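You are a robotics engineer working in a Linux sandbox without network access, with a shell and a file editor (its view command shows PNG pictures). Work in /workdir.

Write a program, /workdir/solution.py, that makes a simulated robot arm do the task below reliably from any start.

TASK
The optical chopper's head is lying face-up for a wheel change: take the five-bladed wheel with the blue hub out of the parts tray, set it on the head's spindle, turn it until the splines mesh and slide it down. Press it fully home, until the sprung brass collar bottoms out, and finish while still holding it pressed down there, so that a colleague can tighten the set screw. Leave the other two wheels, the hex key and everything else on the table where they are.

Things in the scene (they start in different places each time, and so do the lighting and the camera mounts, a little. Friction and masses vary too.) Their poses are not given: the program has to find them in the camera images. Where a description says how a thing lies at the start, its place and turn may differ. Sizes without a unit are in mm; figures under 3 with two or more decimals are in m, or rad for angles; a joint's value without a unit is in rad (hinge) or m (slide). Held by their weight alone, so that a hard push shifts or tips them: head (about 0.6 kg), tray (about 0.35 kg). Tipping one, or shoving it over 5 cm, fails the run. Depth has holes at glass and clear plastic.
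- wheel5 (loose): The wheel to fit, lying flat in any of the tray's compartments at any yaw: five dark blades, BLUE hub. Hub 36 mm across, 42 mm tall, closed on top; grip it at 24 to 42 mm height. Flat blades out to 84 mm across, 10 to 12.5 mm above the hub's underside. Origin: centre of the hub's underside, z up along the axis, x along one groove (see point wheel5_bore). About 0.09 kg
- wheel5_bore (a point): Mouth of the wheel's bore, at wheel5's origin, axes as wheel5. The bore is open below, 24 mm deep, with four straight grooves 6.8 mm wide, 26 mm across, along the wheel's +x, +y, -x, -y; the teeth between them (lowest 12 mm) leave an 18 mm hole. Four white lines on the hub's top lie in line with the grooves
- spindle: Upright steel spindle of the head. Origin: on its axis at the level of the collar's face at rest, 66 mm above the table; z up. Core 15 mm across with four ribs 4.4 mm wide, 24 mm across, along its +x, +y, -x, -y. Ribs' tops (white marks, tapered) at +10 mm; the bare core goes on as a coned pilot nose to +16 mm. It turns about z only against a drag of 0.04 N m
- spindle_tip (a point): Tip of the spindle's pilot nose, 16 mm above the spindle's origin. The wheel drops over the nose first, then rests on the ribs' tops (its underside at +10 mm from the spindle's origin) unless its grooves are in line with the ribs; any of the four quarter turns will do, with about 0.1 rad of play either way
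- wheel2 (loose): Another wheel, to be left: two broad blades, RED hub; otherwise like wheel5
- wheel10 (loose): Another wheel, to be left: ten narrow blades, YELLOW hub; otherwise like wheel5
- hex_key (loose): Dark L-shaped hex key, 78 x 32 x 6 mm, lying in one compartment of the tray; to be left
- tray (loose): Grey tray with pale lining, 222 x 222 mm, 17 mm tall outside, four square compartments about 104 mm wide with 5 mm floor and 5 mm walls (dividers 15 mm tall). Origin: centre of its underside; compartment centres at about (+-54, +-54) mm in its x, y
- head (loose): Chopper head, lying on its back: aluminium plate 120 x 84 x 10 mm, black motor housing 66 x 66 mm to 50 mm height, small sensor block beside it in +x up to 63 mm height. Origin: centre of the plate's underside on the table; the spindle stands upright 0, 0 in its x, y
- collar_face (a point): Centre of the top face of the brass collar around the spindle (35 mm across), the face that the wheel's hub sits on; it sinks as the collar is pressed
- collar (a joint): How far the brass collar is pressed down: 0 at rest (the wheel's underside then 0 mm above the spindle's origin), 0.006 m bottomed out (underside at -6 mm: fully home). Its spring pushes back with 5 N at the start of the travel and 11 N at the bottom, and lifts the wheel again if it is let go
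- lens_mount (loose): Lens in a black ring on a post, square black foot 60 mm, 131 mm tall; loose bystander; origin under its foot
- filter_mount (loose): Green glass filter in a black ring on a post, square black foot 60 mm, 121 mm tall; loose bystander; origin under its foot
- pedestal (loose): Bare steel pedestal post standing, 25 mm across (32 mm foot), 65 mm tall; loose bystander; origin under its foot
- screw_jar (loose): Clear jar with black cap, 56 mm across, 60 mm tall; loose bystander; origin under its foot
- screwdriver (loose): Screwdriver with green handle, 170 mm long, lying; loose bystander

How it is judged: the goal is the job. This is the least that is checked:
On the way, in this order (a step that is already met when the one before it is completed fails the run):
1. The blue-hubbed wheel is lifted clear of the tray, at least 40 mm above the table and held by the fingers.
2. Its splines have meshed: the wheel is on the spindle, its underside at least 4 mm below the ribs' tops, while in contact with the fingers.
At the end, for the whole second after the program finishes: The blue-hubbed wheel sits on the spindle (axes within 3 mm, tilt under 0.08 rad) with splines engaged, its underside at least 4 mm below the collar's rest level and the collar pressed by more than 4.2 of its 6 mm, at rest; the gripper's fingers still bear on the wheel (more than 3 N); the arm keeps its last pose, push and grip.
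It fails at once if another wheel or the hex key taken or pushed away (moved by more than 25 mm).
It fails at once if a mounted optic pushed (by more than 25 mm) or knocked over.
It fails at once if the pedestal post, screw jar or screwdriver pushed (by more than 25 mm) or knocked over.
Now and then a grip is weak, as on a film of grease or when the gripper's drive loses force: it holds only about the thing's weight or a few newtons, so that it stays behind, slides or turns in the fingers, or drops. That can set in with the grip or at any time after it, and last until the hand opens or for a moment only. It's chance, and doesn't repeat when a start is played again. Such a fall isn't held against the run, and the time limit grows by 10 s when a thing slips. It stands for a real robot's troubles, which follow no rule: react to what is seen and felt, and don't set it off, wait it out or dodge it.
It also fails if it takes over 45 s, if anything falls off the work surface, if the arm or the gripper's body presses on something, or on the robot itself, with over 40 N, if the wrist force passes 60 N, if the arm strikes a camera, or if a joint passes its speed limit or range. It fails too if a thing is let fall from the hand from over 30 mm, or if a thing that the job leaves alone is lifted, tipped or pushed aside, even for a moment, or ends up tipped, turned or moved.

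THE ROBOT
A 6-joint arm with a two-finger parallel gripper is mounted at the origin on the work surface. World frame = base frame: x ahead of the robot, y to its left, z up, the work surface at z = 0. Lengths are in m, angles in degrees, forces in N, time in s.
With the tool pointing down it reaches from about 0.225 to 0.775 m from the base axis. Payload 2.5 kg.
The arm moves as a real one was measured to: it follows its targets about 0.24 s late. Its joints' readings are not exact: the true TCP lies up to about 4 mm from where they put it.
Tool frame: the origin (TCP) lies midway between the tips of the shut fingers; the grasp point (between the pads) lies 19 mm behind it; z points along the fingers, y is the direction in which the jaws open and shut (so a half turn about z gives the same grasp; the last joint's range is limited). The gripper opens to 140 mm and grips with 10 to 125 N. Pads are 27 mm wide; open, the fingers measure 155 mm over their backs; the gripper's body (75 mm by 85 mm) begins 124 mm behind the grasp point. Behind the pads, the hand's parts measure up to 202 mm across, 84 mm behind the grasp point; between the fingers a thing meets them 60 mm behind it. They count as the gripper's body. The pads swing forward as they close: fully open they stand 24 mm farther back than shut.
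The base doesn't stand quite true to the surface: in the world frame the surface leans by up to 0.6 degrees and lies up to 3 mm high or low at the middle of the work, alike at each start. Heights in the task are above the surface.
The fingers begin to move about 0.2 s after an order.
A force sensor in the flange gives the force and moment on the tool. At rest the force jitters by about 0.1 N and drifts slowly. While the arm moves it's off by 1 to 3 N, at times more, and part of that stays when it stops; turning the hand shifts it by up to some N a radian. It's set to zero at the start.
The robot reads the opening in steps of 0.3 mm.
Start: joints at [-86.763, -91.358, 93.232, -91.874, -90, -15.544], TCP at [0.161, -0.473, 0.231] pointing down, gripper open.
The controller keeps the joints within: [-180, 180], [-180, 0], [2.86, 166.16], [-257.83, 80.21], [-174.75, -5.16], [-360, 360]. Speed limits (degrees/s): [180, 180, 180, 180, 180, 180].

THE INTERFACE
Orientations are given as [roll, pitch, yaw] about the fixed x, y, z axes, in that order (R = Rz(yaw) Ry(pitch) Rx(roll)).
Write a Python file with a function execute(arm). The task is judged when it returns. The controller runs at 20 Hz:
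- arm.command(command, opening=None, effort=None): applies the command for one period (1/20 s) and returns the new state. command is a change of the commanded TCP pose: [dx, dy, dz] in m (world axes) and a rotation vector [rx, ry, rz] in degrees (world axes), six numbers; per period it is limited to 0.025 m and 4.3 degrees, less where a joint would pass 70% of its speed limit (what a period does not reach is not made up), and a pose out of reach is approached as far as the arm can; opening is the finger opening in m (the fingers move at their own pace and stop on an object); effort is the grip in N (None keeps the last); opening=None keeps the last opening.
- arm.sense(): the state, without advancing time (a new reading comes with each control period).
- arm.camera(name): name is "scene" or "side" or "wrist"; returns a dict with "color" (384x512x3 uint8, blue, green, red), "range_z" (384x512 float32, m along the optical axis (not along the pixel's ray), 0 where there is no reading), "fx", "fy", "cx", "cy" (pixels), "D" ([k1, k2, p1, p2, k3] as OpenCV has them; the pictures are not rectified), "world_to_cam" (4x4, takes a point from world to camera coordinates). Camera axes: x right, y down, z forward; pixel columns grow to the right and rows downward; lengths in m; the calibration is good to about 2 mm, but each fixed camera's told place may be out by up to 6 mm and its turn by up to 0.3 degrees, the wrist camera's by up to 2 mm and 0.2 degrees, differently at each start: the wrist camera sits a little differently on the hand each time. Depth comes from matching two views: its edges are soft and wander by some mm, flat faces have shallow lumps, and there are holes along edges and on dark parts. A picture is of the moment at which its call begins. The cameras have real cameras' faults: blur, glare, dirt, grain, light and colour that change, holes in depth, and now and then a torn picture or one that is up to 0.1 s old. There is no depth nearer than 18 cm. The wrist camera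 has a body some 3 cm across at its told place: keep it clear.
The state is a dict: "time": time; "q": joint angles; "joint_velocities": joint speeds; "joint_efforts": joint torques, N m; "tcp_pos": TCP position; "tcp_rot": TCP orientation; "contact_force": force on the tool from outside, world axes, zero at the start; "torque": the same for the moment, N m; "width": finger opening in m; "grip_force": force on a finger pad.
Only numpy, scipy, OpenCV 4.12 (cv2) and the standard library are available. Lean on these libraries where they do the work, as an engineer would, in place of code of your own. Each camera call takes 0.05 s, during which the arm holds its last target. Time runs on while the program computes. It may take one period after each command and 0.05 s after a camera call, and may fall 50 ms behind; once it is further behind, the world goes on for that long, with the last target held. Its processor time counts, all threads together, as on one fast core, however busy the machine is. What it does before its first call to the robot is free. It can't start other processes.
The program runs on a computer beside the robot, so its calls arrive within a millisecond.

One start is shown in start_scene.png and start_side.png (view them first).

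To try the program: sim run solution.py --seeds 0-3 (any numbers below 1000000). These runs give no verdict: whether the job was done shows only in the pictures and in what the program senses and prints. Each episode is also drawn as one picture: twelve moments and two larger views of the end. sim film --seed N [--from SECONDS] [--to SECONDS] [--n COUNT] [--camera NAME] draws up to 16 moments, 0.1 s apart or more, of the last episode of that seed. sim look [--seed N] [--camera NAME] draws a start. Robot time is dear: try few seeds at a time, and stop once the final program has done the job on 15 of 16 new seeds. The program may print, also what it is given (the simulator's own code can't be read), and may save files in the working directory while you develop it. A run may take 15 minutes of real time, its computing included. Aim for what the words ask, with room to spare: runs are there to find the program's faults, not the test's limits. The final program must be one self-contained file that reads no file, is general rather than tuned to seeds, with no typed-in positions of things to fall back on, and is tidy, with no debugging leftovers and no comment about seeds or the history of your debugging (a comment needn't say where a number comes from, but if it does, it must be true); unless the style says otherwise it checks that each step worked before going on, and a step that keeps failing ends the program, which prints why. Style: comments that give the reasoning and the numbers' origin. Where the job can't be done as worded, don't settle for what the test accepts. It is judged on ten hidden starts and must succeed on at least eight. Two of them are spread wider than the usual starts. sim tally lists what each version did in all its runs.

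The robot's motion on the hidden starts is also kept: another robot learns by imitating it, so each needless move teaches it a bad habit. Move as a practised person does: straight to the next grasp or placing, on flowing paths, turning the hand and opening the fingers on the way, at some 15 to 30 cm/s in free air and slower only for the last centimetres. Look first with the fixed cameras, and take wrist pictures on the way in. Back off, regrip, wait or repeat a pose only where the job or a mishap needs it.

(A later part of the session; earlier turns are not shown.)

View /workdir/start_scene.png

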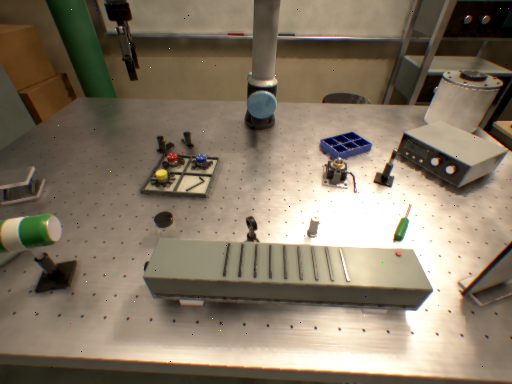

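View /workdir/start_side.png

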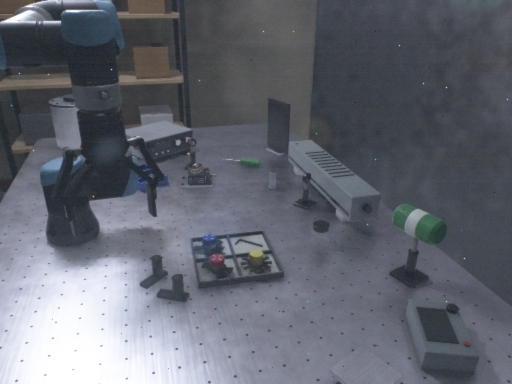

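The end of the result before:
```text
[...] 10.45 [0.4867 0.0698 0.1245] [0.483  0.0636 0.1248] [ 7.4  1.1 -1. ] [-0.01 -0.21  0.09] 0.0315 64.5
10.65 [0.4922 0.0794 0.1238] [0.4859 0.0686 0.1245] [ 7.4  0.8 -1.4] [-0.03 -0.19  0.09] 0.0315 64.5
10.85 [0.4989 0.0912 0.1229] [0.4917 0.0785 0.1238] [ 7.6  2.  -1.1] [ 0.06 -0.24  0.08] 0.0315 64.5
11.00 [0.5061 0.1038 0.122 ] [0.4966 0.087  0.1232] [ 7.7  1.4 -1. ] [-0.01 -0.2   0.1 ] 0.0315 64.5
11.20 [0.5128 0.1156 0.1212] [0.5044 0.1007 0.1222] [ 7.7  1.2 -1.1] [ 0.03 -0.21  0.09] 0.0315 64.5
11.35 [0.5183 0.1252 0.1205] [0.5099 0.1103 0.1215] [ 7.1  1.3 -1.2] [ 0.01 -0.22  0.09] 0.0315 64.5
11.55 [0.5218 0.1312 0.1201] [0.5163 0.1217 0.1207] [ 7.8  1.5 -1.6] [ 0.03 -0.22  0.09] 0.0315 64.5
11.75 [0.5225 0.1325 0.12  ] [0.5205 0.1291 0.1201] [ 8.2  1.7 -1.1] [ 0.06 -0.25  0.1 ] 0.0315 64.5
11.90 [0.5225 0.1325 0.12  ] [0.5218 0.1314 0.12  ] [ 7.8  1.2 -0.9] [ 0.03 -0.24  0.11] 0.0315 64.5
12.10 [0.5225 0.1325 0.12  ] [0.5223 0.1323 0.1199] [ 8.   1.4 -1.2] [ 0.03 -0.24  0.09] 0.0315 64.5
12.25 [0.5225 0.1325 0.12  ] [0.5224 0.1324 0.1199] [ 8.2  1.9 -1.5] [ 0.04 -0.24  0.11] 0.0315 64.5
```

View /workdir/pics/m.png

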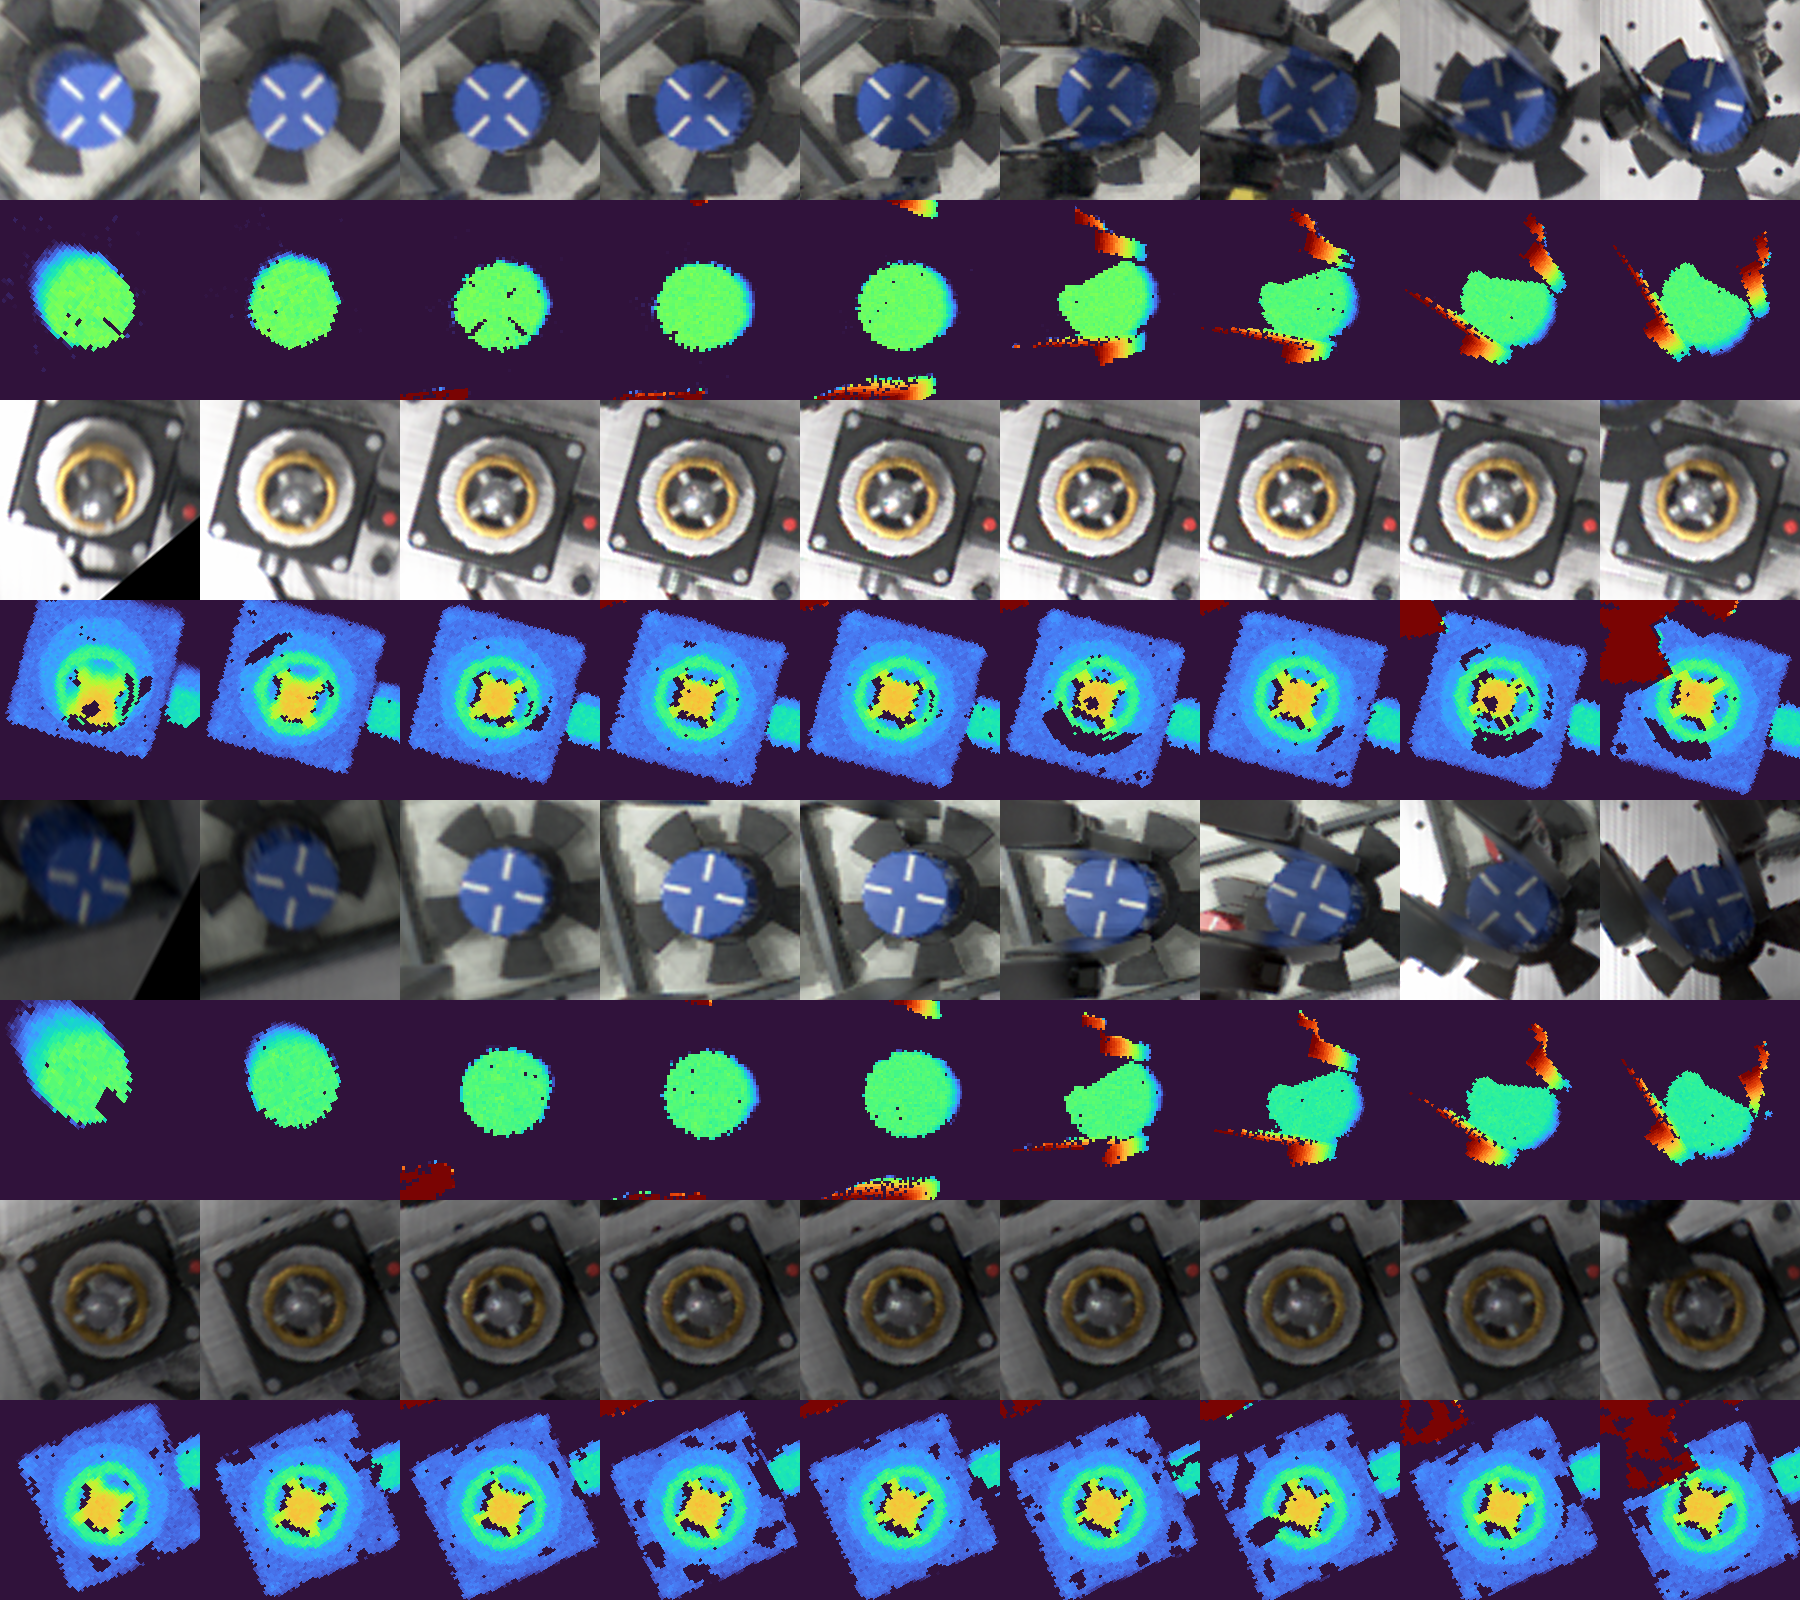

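```bash
cd /workdir; cat > solution.py <<'E'
"""Fit the blue-hubbed chopper wheel on the head's spindle and hold it pressed home.

The fixed cameras find the wheel and the head to about a centimetre. Wrist pictures taken on
the way in give the hub's centre and grooves and the spindle's centre and ribs. The same camera
measures the held wheel and the spindle, so its mounting error and the arm's own error largely
cancel. The wheel is turned into mesh as it arrives, and the force sensor guards the way down.

Units are m, s, N and rad. Sizes are from the task's description unless a comment says otherwise.
"""
from collections import namedtuple

import cv2
import numpy as np
from scipy import ndimage, optimize
from scipy.spatial.transform import Rotation

cv2.setNumThreads(1)  # All threads' time is charged, and the images are small.

# The parts.
HUB_RADIUS = 0.018
HUB_HEIGHT = 0.042
BLADE_RADIUS = 0.042
BLADE_HEIGHT = 0.0125
COLLAR_HEIGHT = 0.066     # Collar's face at rest (the spindle's origin) above the table.
COLLAR_RADIUS = 0.0175
COLLAR_TRAVEL = 0.006
HOUSING_HEIGHT = 0.050
RIB_TOP = 0.010           # Above the spindle's origin.
NOSE_TOP = 0.016
TALLEST = 0.131           # The lens mount.

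# Gripping and pressing.
GRIP_DEPTH = 0.019        # TCP below the hub's top: the pads cover the 24 to 42 mm band.
OPENING = 0.066           # 15 mm to spare each side, and well short of the next hub.
GRIP = 60.0               # Two pads carry the press with friction as low as 0.2.
PRESS = 19.0              # The spring's 11 N, the sensor's 3 N of error and 5 N to spare.
BLOCKED = 4.0             # Just above the force sensor's error in motion.
CLEARANCE = 0.025         # Air left above whatever is passed over.

# Motion.
PERIOD = 0.05
MAX_STEP = 0.0249                 # Just inside the controller's limits for one period,
MAX_TURN = np.radians(4.25)       # so that the commanded pose can be kept by summing.
SPEED, ACCEL = 0.26, 0.7
TURN_SPEED, TURN_ACCEL = np.radians(80), np.radians(240)
CONTACT_SPEED = 0.016             # The arm is 0.24 s late, so it trails its target by 4 mm.
PICTURE_GAP = 0.2                 # A picture costs a period: one in four keeps the motion even.

# The height map spans the arm's reach in front of its base.
CELL = 0.005
MAP_CORNER = np.array([0.0, -0.8])
MAP_SHAPE = (176, 320)
REACH = (0.2, 0.8)

PIXEL = 0.0005            # Of rectified wrist views: about half the camera's own pixel.
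UP = np.array([0.0, 0.0, 1.0])
QUARTER = np.pi / 2

# A part with fourfold symmetry: centre, axis, and the direction of one groove or rib.
Spline = namedtuple("Spline", "centre axis spoke")


class Failure(Exception):
    """The job cannot go on."""


class Dropped(Exception):
    """The wheel is no longer between the fingers."""


# ---------------------------------------------------------------- geometry

def norm(vectors):
    return np.linalg.norm(vectors, axis=-1)


def capped(vector, limit):
    return vector * min(1.0, limit / max(norm(vector), 1e-12))


def wrapped(angle, period=2 * np.pi):
    return (angle + period / 2) % period - period / 2


def bearing(vector):
    return np.arctan2(vector[1], vector[0])


def lean_of(axis):
    """The shortest rotation from upright to the axis."""
    return Rotation.align_vectors(axis, UP)[0]


def transformed(matrix, points):
    return points @ matrix[:3, :3].T + matrix[:3, 3]


def moved(matrix, part):
    turn = matrix[:3, :3]
    return Spline(transformed(matrix, part.centre), turn @ part.axis, turn @ part.spoke)


def grid(half, step):
    """x (along columns) and y (along rows) of a square grid centred on zero."""
    count = round(half / step)
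    line = np.arange(-count, count + 1) * step
    return np.meshgrid(line, line)


def mean_over(image, mask):
    """The image's mean under the mask, for every placing of the mask."""
    return cv2.filter2D(image.astype(np.float32), -1, (mask / mask.sum()).astype(np.float32),
                        borderType=cv2.BORDER_CONSTANT)


def blueness(colour):
    """Blue against red, independent of brightness; the offset quiets the grain in the dark."""
    blue, red = colour[..., 0].astype(np.float32), colour[..., 2].astype(np.float32)
    return (blue - red) / (blue + red + 20)


class Picture:
    """One camera frame. Distortion is ignored: the told k1 <= 0.002 is under a pixel."""

    def __init__(self, frame):
        self.colour, self.depth = frame["color"], frame["range_z"]
        self.focal = np.array([frame["fx"], frame["fy"]])
        self.middle = np.array([frame["cx"], frame["cy"]])
        self.from_world = np.asarray(frame["world_to_cam"])
        self.to_world = np.linalg.inv(self.from_world)
        self.eye = self.to_world[:3, 3]

    def points_at(self, pixels, depth):
        rays = np.concatenate([(pixels - self.middle) / self.focal,
                               np.ones_like(depth)[..., None]], axis=-1)
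        return transformed(self.to_world, rays * depth[..., None])

    def cloud(self):
        rows, cols = np.nonzero(self.depth > 0)
        points = self.points_at(np.column_stack([cols, rows]), self.depth[rows, cols])
        return points, self.colour[rows, cols]


class View:
    """A picture redrawn on a plane in the world, where flat parts have their true shape."""

    def __init__(self, picture, centre, half, axis=UP):
        self.picture, self.centre, self.half = picture, centre, half
        self.axes = lean_of(axis).as_matrix()[:, :2]
        self.xy = np.dstack(grid(half, PIXEL))
        local = transformed(picture.from_world, self.world(self.xy))
        self.pixels = (local[..., :2] / local[..., 2:] * picture.focal
                       + picture.middle).astype(np.float32)
        self.colour = cv2.remap(picture.colour, self.pixels, None, cv2.INTER_CUBIC)

    def world(self, xy):
        return self.centre + xy @ self.axes.T

    def peak(self, score):
        index = np.unravel_index(np.argmax(score), score.shape)
        return self.xy[index], score[index]

    def points(self, xy, inner, outer):
        """The depth camera's points within a ring about xy."""
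        radius = norm(self.xy - xy)
        depth = cv2.remap(self.picture.depth, self.pixels, None, cv2.INTER_NEAREST)
        keep = (radius >= inner) & (radius < outer) & (depth > 0)
        return self.picture.points_at(np.round(self.pixels[keep]), depth[keep])

    def sample(self, image, xy):
        index = (xy + self.half) / PIXEL
        return ndimage.map_coordinates(image, [index[..., 1], index[..., 0]], order=1)

    def on_plane(self, xy, point, axis=UP):
        """Where the line of sight through xy meets another plane."""
        eye = self.picture.eye
        ray = self.world(xy) - eye
        return eye + ray * ((point - eye) @ axis) / (ray @ axis)


def in_frame(picture, point, radius):
    local = transformed(picture.from_world, point)
    return bool(np.all((abs(local[:2]) + radius) * picture.focal < picture.middle * local[2]))


def fit_plane(points, level, bands):
    """z = a x + b y + c, fitted to the points within ever narrower bands of the last fit."""
    design = np.column_stack([points[:, :2], np.ones(len(points))])
    plane = np.array([0.0, 0.0, level])
    for band in bands:
        near = abs(points[:, 2] - design @ plane) < band
        plane = np.linalg.lstsq(design[near], points[near, 2], rcond=None)[0]
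    return plane


# ---------------------------------------------------------------- the table from afar

class Survey:
    """Top-down maps of height and blueness. Shape leads, as glare can wash colours out."""

    def __init__(self, pictures, tcp):
        self.xy = MAP_CORNER + (np.dstack(np.indices(MAP_SHAPE)) + 0.5) * CELL
        self.reachable = (norm(self.xy) > REACH[0]) & (norm(self.xy) < REACH[1])
        size = np.prod(MAP_SHAPE)
        top, blue, count, planes = np.full(size, -1.0), np.zeros(size), np.zeros(size), []
        for picture in pictures:
            points, colours = picture.cloud()
            row, col = np.floor((points[:, :2] - MAP_CORNER) / CELL).astype(int).T
            keep = ((row >= 0) & (row < MAP_SHAPE[0]) & (col >= 0) & (col < MAP_SHAPE[1])
                    & (points[:, 2] < TALLEST + 0.05))
            points, colours, cell = points[keep], colours[keep], (row * MAP_SHAPE[1] + col)[keep]
            # Each camera gets its own table plane, which absorbs its error in height and tilt.
            plane = fit_plane(points[::16], 0.0, (0.03, 0.012, 0.006, 0.004))
            planes.append(plane)
            height = points[:, 2] - points[:, :2] @ plane[:2] - plane[2]
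            # The hand is 202 mm across at most, and no part of the scene.
            height[(norm(points[:, :2] - tcp[:2]) < 0.11) & (points[:, 2] > tcp[2] - 0.015)] = -1
            np.maximum.at(top, cell, height)
            raised = height > 0.025  # Above the tray's walls and the blades.
            blue += np.bincount(cell[raised], blueness(colours[raised]), size)
            count += np.bincount(cell[raised], minlength=size)
        self.plane = np.mean(planes, axis=0)
        self.height = top.reshape(MAP_SHAPE)
        self.seen = self.height > -1
        self.blue = (blue / np.maximum(count, 1)).reshape(MAP_SHAPE)
        # Things clearly taller than the spindle's 82 mm; a lone cell is noise.
        tall = self.height > 0.098
        self.tall = self.xy[tall & (mean_over(tall, np.ones((5, 5))) > 1.5 / 25)]
        self.radius = np.hypot(*grid(0.08, CELL))

    def table(self, xy):
        return self.plane[:2] @ xy[:2] + self.plane[2]

    def ring_mean(self, values, inner, outer):
        """Mean over the seen cells of a ring; tends to zero where hardly any are seen."""
        ring = (self.radius >= inner) & (self.radius < outer)
        return mean_over(values * self.seen, ring) / np.maximum(mean_over(self.seen, ring), 0.6)

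    def share(self, low, high, inner, outer):
        return self.ring_mean((self.height > low) & (self.height < high), inner, outer)

    def best(self, score):
        score = ndimage.gaussian_filter(score, 1) * self.reachable
        index = np.unravel_index(np.argmax(score), MAP_SHAPE)
        return self.xy[index], score[index]

    def hub_score(self):
        """A raised disc of the hub's size that is bluer than the low ground around it."""
        shape = self.share(0.03, 0.075, 0, HUB_RADIUS) - self.share(0.033, 1, 0.028, 0.05)
        colour = (self.ring_mean(self.blue, 0, HUB_RADIUS)
                  - 2 * self.ring_mean(self.blue.clip(0), 0.028, 0.06))
        return shape.clip(0) ** 2 * colour

    def head_score(self):
        """A block as wide as the housing, highest in the middle, that stands alone."""
        return (self.share(0.035, 0.095, 0.025, 0.04) * self.share(0.055, 0.095, 0, COLLAR_RADIUS)
                - 2 * self.share(0.035, 1, 0.06, 0.08) - 2 * self.share(0.098, 1, 0, 0.04))

    def find_hub(self):
        """Centre of the blue hub's top, or None."""
        xy, score = self.best(self.hub_score())
        if score < 0.01:
            return None
        heights = self.height[self.seen & (norm(self.xy - xy) < 0.013)]
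        return np.append(xy, self.table(xy) + np.median(heights))

    def find_spindle(self):
        """The spindle's origin, or None."""
        xy, score = self.best(self.head_score())
        return np.append(xy, self.table(xy) + COLLAR_HEIGHT) if score > 0.3 else None

    def height_to_pass(self, start, end):
        """Level that clears the tall things near a straight path (the table's if none is)."""
        path = np.linspace(start[:2], end[:2], 40)
        near = norm(self.tall[:, None] - path) < BLADE_RADIUS + CLEARANCE
        # What stands beside the path's end cannot be passed over; the hand's yaw avoids it.
        blocked = np.any(near[~near[:, -1]])
        return self.table(end) + (TALLEST + CLEARANCE if blocked else 0.0)

    def free_yaw(self, xy, wanted):
        """The yaw nearest to the wanted one that keeps the finger links off tall things."""
        def cost(yaw):
            offset = self.tall - xy[:2]
            along = offset @ [np.cos(yaw), np.sin(yaw)]
            across = offset @ [-np.sin(yaw), np.cos(yaw)]
            return np.sum((abs(along) < 0.04) & (abs(across) < 0.105)) + abs(yaw - wanted)
        return min(wanted + np.radians(np.arange(-90, 91, 10)), key=cost)


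# ---------------------------------------------------------------- the parts from close by

def spokes(angle, radii, side=0.0):
    """Points along four spokes a quarter turn apart, shifted sideways by `side`."""
    points = np.exp(1j * (angle + np.arange(4) * QUARTER))[:, None] * (radii + 1j * side)
    return np.dstack([points.real, points.imag])


def spoke_contrast(view, image, xy, angle, radii, flank):
    """By how much each of four spokes outshines the brighter of its two flanks."""
    left, middle, right = view.sample(
        image, xy + np.array([spokes(angle, radii, side) for side in (-flank, 0.0, flank)]))
    return (middle - (left + right) / 2).mean(axis=1)


def log_image(channel):
    """Contrast in the logarithm is the same in light and in shadow."""
    return cv2.GaussianBlur(np.log(channel.astype(np.float32) + 10), (0, 0), 1.2)


def maximise(score, start, steps):
    """Local maximum, to a twentieth of the given steps."""
    count = len(start)
    result = optimize.minimize(
        lambda p: -score(start + p * steps), np.zeros(count), method="Nelder-Mead",
        options=dict(initial_simplex=np.vstack([np.zeros(count), np.eye(count)]),
                     xatol=0.05, fatol=1.0, maxfev=80))
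    return start + result.x * steps


def measure_hub(picture, guess, search):
    """The blue hub's top within `search` of the guess, or None if it is not plainly there."""
    if not in_frame(picture, guess, HUB_RADIUS):
        return None
    view = View(picture, guess, search + 0.02)
    disc = np.hypot(*grid(HUB_RADIUS, PIXEL)) < HUB_RADIUS
    xy, blue = view.peak(mean_over(blueness(view.colour), disc))
    points = view.points(xy, 0, 0.013)
    if blue < 0.04 or len(points) < 300:
        return None
    level = np.median(points, axis=0)
    plane = fit_plane(points - level, 0.0, (0.008, 0.003, 0.002))
    axis = np.append(-plane[:2], 1) / np.hypot(norm(plane[:2]), 1)

    # The hub's blue side and its mirror image in the pads bias the disc; the lines do not.
    # They run from 6 to 17 mm out and are 2.5 mm wide, as read off wrist pictures.
    view = View(picture, view.on_plane(xy, level + plane[2] * UP, axis), 0.026, axis)
    red, radii = log_image(view.colour[..., 2]), np.linspace(0.007, 0.015, 9)

    def contrast(p):
        return spoke_contrast(view, red, p[:2], p[2], radii, 0.003)

    ridges = cv2.morphologyEx(red, cv2.MORPH_TOPHAT, np.ones((9, 9), np.uint8))
    shifts = np.dstack(grid(0.006, 0.001)).reshape(-1, 2)
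    angles = np.radians(np.arange(0, 90, 6))
    crosses = np.array([spokes(angle, radii[::2]) for angle in angles])
    lit = np.sqrt(view.sample(ridges, shifts[:, None, None, None] + crosses)).mean(axis=(2, 3))
    shift, angle = np.unravel_index(np.argmax(lit), lit.shape)
    fit = maximise(lambda p: contrast(p).mean(), np.append(shifts[shift], angles[angle]),
                   np.array([0.001, 0.001, 0.06]))
    if np.sort(contrast(fit))[1] < 0.08:  # Three lines of the four must show.
        return None
    return Spline(view.world(fit[:2]), axis, view.axes @ [np.cos(fit[2]), np.sin(fit[2])])


def measure_spindle(picture, guess):
    """The spindle's origin and ribs within 25 mm of the guess, or None."""
    if not in_frame(picture, guess, 0.025):
        return None
    # The brass shows as a ring from 13.5 to 17.5 mm out, as read off wrist pictures.
    view = View(picture, guess, 0.05)
    radius = np.hypot(*grid(0.025, PIXEL))
    off_ring = abs(radius - 0.0155)
    brass = -blueness(view.colour)
    xy, _ = view.peak(mean_over(brass, off_ring < 0.002)
                      - mean_over(brass, (off_ring > 0.004) & (off_ring < 0.008)))
    points = view.points(xy, 0.0145, 0.0165)
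    if len(points) < 200:
        return None
    view = View(picture, view.on_plane(xy, np.median(points, axis=0)), 0.026)
    brass = cv2.GaussianBlur(-blueness(view.colour), (0, 0), 1.5)
    turn = np.linspace(0, 2 * np.pi, 48, endpoint=False)
    circles = np.multiply.outer([0.0115, 0.0155, 0.0195], np.column_stack([np.cos(turn), np.sin(turn)]))

    def ring(xy):
        inside, on, outside = view.sample(brass, xy + circles)
        return on - (inside + outside) / 2

    xy = maximise(lambda p: ring(p).mean(), np.zeros(2), 0.001)
    if np.percentile(ring(xy), 25) < 0.03:  # Three quarters of the ring must show.
        return None
    origin = view.world(xy)

    # The ribs' white tops stand out against the dark gap between the core and the collar.
    view = View(picture, origin + RIB_TOP * UP, 0.018)
    grey, radii = log_image(view.colour[..., 0]), np.linspace(0.0085, 0.0115, 4)

    def contrast(p):
        return spoke_contrast(view, grey, p[:2], p[2], radii, 0.0045).mean()

    start = max((np.array([0, 0, angle]) for angle in np.radians(np.arange(0, 90, 6))), key=contrast)
    fit = maximise(contrast, start, np.array([0.0005, 0.0005, 0.06]))
    return Spline(origin, UP, np.array([np.cos(fit[2]), np.sin(fit[2]), 0.0]))
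E
cat > t1.py <<'E'
from solution import *
import pickle,time
np.set_printoptions(precision=4,suppress=True,linewidth=200)
def peaks(S,M):
    M=ndimage.gaussian_filter(M,1)*S.reachable
    ij=np.argwhere((M==ndimage.maximum_filter(M,11))&(M>0));ij=ij[np.argsort(-M[tuple(ij.T)])][:3]
    return ' '.join('%s %.3f'%(S.xy[tuple(i)],M[tuple(i)]) for i in ij)
for s in range(10):
    d=pickle.load(open(f'data/start_{s}.pkl','rb'));t=time.process_time()
    S=Survey([Picture(d[n]) for n in('scene','side')],d['s']['tcp_pos']);S.find_hub();S.find_spindle();t=time.process_time()-t
    print(s,'%.2f'%t,len(S.tall),'hub',peaks(S,S.hub_score()),'\n     head',peaks(S,S.head_score()))
for s,W,H in((0,[.4425,-.3675,.053],[.5675,.3175,.07]),(4,[.6325,-.1025,.05],[.5225,.1325,.07])):
    st,pics=pickle.load(open(f'data/p1_{s}.pkl','rb'))
    for i,p in enumerate(pics):
        P=Picture(p);x=p['state'];T=np.eye(4);T[:3,:3]=Rotation.from_euler('xyz',x['tcp_rot'],degrees=True).as_matrix();T[:3,3]=x['tcp_pos']
        t=time.process_time()
        h=measure_hub(P,np.array(W) if i<14 else x['tcp_pos']+.019*UP,.025 if i<14 else .01)
        if h and i>=14:h=moved(np.linalg.inv(T),h)
        t1=time.process_time();sp=measure_spindle(P,np.array(H));t2=time.process_time()
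        print(i,h and '%s %s %.1f'%(h.centre,h.axis[:2].round(2),np.degrees(bearing(h.spoke))%90),'|',sp and '%s %.1f d=%.3f'%(sp.centre,np.degrees(bearing(sp.spoke))%90,norm(sp.centre[:2]-x['tcp_pos'][:2])),'ms %d %d'%((t1-t)*1e3,(t2-t1)*1e3))
E
OMP_NUM_THREADS=1 python3 t1.py
```

```text
0 0.21 3069 hub [ 0.4425 -0.3625] 0.175 [0.1825 0.3075] 0.020 [0.1675 0.4275] 0.011 
     head [0.5675 0.3175] 0.805 [ 0.7525 -0.2575] 0.467 [ 0.2375 -0.2825] 0.065
1 0.18 2859 hub [ 0.5675 -0.1375] 0.209 [0.2975 0.3175] 0.030 [0.1875 0.3125] 0.013 
     head [0.4075 0.2125] 0.782 [ 0.7175 -0.3525] 0.295 [ 0.2375 -0.2925] 0.053
2 0.20 3091 hub [ 0.5425 -0.2225] 0.119 [0.2075 0.2775] 0.034 [0.2225 0.4525] 0.015 
     head [0.5725 0.2925] 0.781 [ 0.2725 -0.3775] 0.060 [ 0.2225 -0.2775] 0.046
3 0.21 2758 hub [ 0.4125 -0.2125] 0.134 [0.2375 0.4425] 0.016 [0.2875 0.3575] 0.009 
     head [0.5125 0.1525] 0.760 [ 0.7025 -0.2325] 0.377 [ 0.2825 -0.3825] 0.071
4 0.18 3061 hub [ 0.6275 -0.1075] 0.064 [0.1325 0.4075] 0.008 [0.1825 0.4275] 0.008 
     head [0.5225 0.1375] 0.834 [ 0.7525 -0.2575] 0.468 [ 0.2725 -0.3975] 0.057
5 0.20 3020 hub [ 0.5775 -0.0425] 0.175 [0.1575 0.4125] 0.039 [0.2825 0.3525] 0.010 
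     head [0.5925 0.1825] 0.846 [ 0.7275 -0.2225] 0.418 [ 0.2225 -0.2875] 0.064
6 0.20 2788 hub [ 0.6525 -0.1875] 0.136 [0.1675 0.3475] 0.011 [0.3025 0.3225] 0.011 
     head [0.5425 0.2925] 0.843 [ 0.2675 -0.3925] 0.072 [ 0.2225 -0.2875] 0.049
7 0.20 3067 hub [ 0.4425 -0.2475] 0.192 [0.2175 0.2725] 0.044 [0.3025 0.3225] 0.011 
     head [0.5925 0.2175] 0.893 [ 0.7425 -0.2625] 0.503 [ 0.2625 -0.3925] 0.080
8 0.19 3039 hub [ 0.6025 -0.0825] 0.191 [0.3025 0.3275] 0.017 [0.1475 0.4125] 0.010 
     head [0.6225 0.0725] 0.880 [ 0.7225 -0.2425] 0.436 [ 0.2725 -0.4025] 0.072
9 0.17 3248 hub [ 0.6375 -0.1225] 0.140 [0.2525 0.4025] 0.005 [0.2175 0.4525] 0.003 
     head [0.4975 0.3075] 0.796 [ 0.2175 -0.2825] 0.076 [ 0.2825 -0.3775] 0.072
0 [ 0.4411 -0.3628  0.0499] [0.01 0.  ] 43.4 | None ms 34 0
1 [ 0.441  -0.3628  0.0496] [0.05 0.  ] 43.8 | None ms 25 0
2 [ 0.4404 -0.3631  0.0497] [-0.01 -0.02] 43.2 | None ms 24 0
3 [ 0.4401 -0.3633  0.0492] [-0.    0.02] 43.0 | None ms 26 0
4 [ 0.44   -0.3639  0.0492] [ 0.02 -0.02] 43.6 | None ms 24 0
5 [ 0.4399 -0.3641  0.049 ] [ 0.01 -0.  ] 43.3 | None ms 25 0
6 [ 0.44   -0.3645  0.0489] [ 0.02 -0.  ] 43.3 | None ms 23 0
7 [ 0.4401 -0.3646  0.0489] [ 0.01 -0.  ] 43.5 | None ms 25 0
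8 [ 0.4401 -0.3647  0.0489] [-0.   -0.01] 43.1 | None ms 24 0
9 [ 0.4402 -0.3647  0.0489] [-0.   -0.02] 42.9 | None ms 21 0
10 [ 0.4403 -0.3646  0.0489] [ 0.01 -0.  ] 43.2 | None ms 24 0
11 [ 0.4404 -0.3647  0.0488] [0. 0.] 43.1 | None ms 26 0
12 [ 0.4405 -0.3647  0.049 ] [ 0.01 -0.01] 43.1 | None ms 23 0
13 [ 0.4408 -0.3687  0.0488] [-0.01 -0.  ] 42.8 | None ms 24 0
14 [-0.0019  0.0009 -0.0178] [ 0.01 -0.01] 46.7 | None ms 24 0
15 [-0.0019  0.0009 -0.0179] [ 0.01 -0.01] 46.8 | None ms 20 0
16 [-0.0019  0.0009 -0.0178] [0.01 0.  ] 47.0 | None ms 21 0
17 [-0.002   0.0008 -0.0158] [ 0.01 -0.01] 47.0 | None ms 22 0
18 [-0.0019  0.0009 -0.0143] [0. 0.] 47.2 | None ms 16 0
19 [-0.0019  0.0009 -0.0144] [-0.01 -0.  ] 47.1 | None ms 11 0
20 [-0.0019  0.0009 -0.0144] [0.01 0.  ] 47.0 | None ms 12 0
21 [-0.0019  0.0009 -0.0144] [0.   0.01] 47.1 | None ms 12 0
22 [-0.0019  0.0009 -0.0144] [ 0.02 -0.01] 46.9 | None ms 12 0
23 [-0.0018  0.0009 -0.0145] [ 0.01 -0.  ] 47.0 | None ms 14 0
24 [-0.0019  0.0009 -0.0145] [ 0.01 -0.  ] 47.1 | None ms 13 0
25 [-0.0019  0.0009 -0.0145] [0.01 0.  ] 46.9 | None ms 15 0
26 [-0.0018  0.0008 -0.0144] [0.01 0.  ] 46.7 | None ms 13 0
27 [-0.0019  0.0008 -0.0144] [0.02 0.  ] 46.8 | None ms 12 0
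28 [-0.0018  0.0008 -0.0144] [0.01 0.  ] 46.7 | [0.5658 0.316  0.0627] 59.8 d=0.200 ms 12 21
29 [-0.0018  0.0008 -0.0144] [ 0.01 -0.  ] 46.6 | [0.5659 0.3163 0.0623] 59.3 d=0.135 ms 12 19
30 [-0.0018  0.0008 -0.0144] [0. 0.] 46.6 | [0.5658 0.3165 0.0623] 59.1 d=0.094 ms 12 18
31 [-0.0018  0.0008 -0.0144] [ 0.01 -0.  ] 46.6 | [0.5659 0.3166 0.0628] 59.8 d=0.081 ms 16 24
32 [-0.0018  0.0008 -0.0143] [0.01 0.01] 46.8 | [0.5658 0.3166 0.0626] 60.1 d=0.079 ms 19 31
33 [-0.0018  0.0008 -0.0143] [-0.    0.01] 46.8 | [0.5659 0.3165 0.0627] 59.8 d=0.079 ms 22 31
34 [-0.0018  0.0008 -0.0143] [-0.  0.] 46.8 | [0.5659 0.3166 0.0626] 59.8 d=0.078 ms 21 30
35 [-0.0018  0.0008 -0.0144] [0.02 0.  ] 46.7 | [0.5657 0.3167 0.0625] 60.0 d=0.067 ms 20 29
36 [-0.0018  0.0008 -0.0143] [0. 0.] 46.8 | [0.5658 0.3168 0.0627] 60.9 d=0.047 ms 20 32
37 [-0.0018  0.0008 -0.0143] [ 0.01 -0.  ] 46.7 | None ms 23 24
38 [-0.0018  0.0008 -0.0143] [0.   0.01] 46.8 | None ms 21 23
39 [-0.0018  0.0008 -0.0144] [ 0.01 -0.01] 46.7 | None ms 20 23
40 [-0.0018  0.0009 -0.0143] [0.   0.01] 46.8 | None ms 19 23
0 None | None ms 0 0
1 None | None ms 0 0
2 None | None ms 0 0
3 [ 0.6249 -0.1105  0.0443] [-0.05 -0.08] 67.8 | None ms 28 0
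4 [ 0.6318 -0.1055  0.0442] [-0.   -0.03] 11.9 | None ms 24 0
5 [ 0.6318 -0.1054  0.044 ] [-0.    0.01] 11.6 | [0.5233 0.1355 0.0633] 68.7 d=0.351 ms 25 28
6 [ 0.6319 -0.1052  0.044 ] [0.01 0.01] 11.8 | [0.5241 0.1348 0.0627] 67.7 d=0.295 ms 25 35
7 [ 0.6318 -0.1051  0.0441] [0.01 0.02] 11.8 | [0.5237 0.1357 0.0628] 68.3 d=0.269 ms 29 35
8 [ 0.6318 -0.1051  0.0443] [0. 0.] 11.7 | None ms 27 19
9 [ 0.6319 -0.105   0.0442] [ 0.01 -0.01] 11.6 | None ms 28 18
10 [ 0.6319 -0.1049  0.0442] [0.01 0.  ] 11.6 | None ms 28 18
11 [ 0.632  -0.1049  0.0442] [0.02 0.  ] 11.6 | None ms 23 12
12 [ 0.632  -0.1049  0.0442] [0.01 0.01] 12.0 | None ms 18 17
13 [ 0.6323 -0.1031  0.0441] [0.02 0.  ] 11.8 | None ms 22 23
14 [-0.0004  0.0006 -0.0151] [ 0.01 -0.01] 78.0 | None ms 17 20
15 [-0.0004  0.0005 -0.0152] [ 0.02 -0.  ] 78.1 | None ms 20 20
16 [-0.0004  0.0005 -0.0152] [ 0.01 -0.  ] 78.2 | None ms 18 21
17 [-0.0003  0.0005 -0.0131] [ 0.   -0.01] 78.4 | [0.5267 0.1322 0.062 ] 63.1 d=0.257 ms 20 35
18 [-0.0003  0.0006 -0.0115] [ 0.   -0.01] 78.4 | [0.5236 0.1365 0.0622] 64.5 d=0.263 ms 20 30
19 [-0.0003  0.0005 -0.0115] [ 0.01 -0.01] 78.4 | [0.5236 0.1361 0.0628] 67.6 d=0.262 ms 19 28
20 [-0.0003  0.0005 -0.0115] [0.01 0.01] 78.7 | [0.5241 0.1354 0.0631] 67.7 d=0.262 ms 19 33
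21 [-0.0003  0.0005 -0.0115] [ 0.02 -0.  ] 78.4 | [0.524  0.1357 0.063 ] 68.0 d=0.261 ms 18 30
22 [-0.0003  0.0005 -0.0115] [ 0.   -0.01] 78.4 | [0.5242 0.1352 0.0631] 67.8 d=0.252 ms 18 20
23 [-0.0003  0.0005 -0.0116] [ 0.02 -0.01] 78.4 | [0.5242 0.1351 0.0629] 66.0 d=0.235 ms 12 22
24 [-0.0002  0.0004 -0.0116] [ 0.01 -0.01] 78.5 | [0.5243 0.1349 0.0629] 66.5 d=0.211 ms 19 27
25 [-0.0002  0.0005 -0.0116] [ 0.02 -0.02] 78.4 | [0.5243 0.1349 0.063 ] 69.3 d=0.183 ms 18 28
26 [-0.0002  0.0004 -0.0115] [0.01 0.01] 78.5 | [0.524  0.1352 0.0626] 70.8 d=0.154 ms 18 27
27 [-0.0002  0.0004 -0.0115] [ 0.01 -0.01] 78.4 | [0.5239 0.1352 0.0625] 69.6 d=0.128 ms 17 27
28 [-0.0001  0.0005 -0.0116] [ 0.02 -0.01] 78.4 | [0.5237 0.1352 0.0623] 66.9 d=0.106 ms 14 19
29 [-0.0002  0.0005 -0.0116] [ 0.01 -0.01] 78.3 | [0.5235 0.1352 0.0621] 67.5 d=0.092 ms 11 20
30 [-0.0001  0.0005 -0.0116] [ 0.01 -0.01] 78.5 | [0.5237 0.1352 0.0622] 65.7 d=0.086 ms 22 30
31 [-0.0001  0.0004 -0.0115] [ 0.   -0.01] 78.5 | [0.5236 0.1352 0.062 ] 65.4 d=0.084 ms 21 30
32 [-0.0002  0.0004 -0.0115] [ 0.01 -0.01] 78.5 | [0.5236 0.1352 0.0622] 66.2 d=0.084 ms 23 32
33 [-0.0002  0.0005 -0.0115] [ 0.01 -0.01] 78.5 | [0.5236 0.1352 0.062 ] 67.2 d=0.084 ms 20 29
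34 [-0.0002  0.0004 -0.0116] [0.02 0.  ] 78.5 | [0.5237 0.1352 0.062 ] 67.2 d=0.082 ms 18 29
35 [-0.0002  0.0004 -0.0115] [ 0.01 -0.01] 78.5 | [0.5237 0.1353 0.0621] 65.9 d=0.072 ms 22 26
36 [-0.0001  0.0004 -0.0116] [ 0.02 -0.01] 78.4 | [0.5235 0.1354 0.0625] 65.3 d=0.051 ms 19 28
37 [-0.0001  0.0004 -0.0116] [ 0.02 -0.  ] 78.5 | None ms 20 21
38 [-0.0001  0.0004 -0.0115] [ 0.01 -0.02] 78.4 | None ms 19 21
39 [-0.0001  0.0004 -0.0116] [ 0. -0.] 78.5 | None ms 16 19
40 [-0.0001  0.0005 -0.0116] [ 0.01 -0.01] 78.6 | None ms 19 22
```

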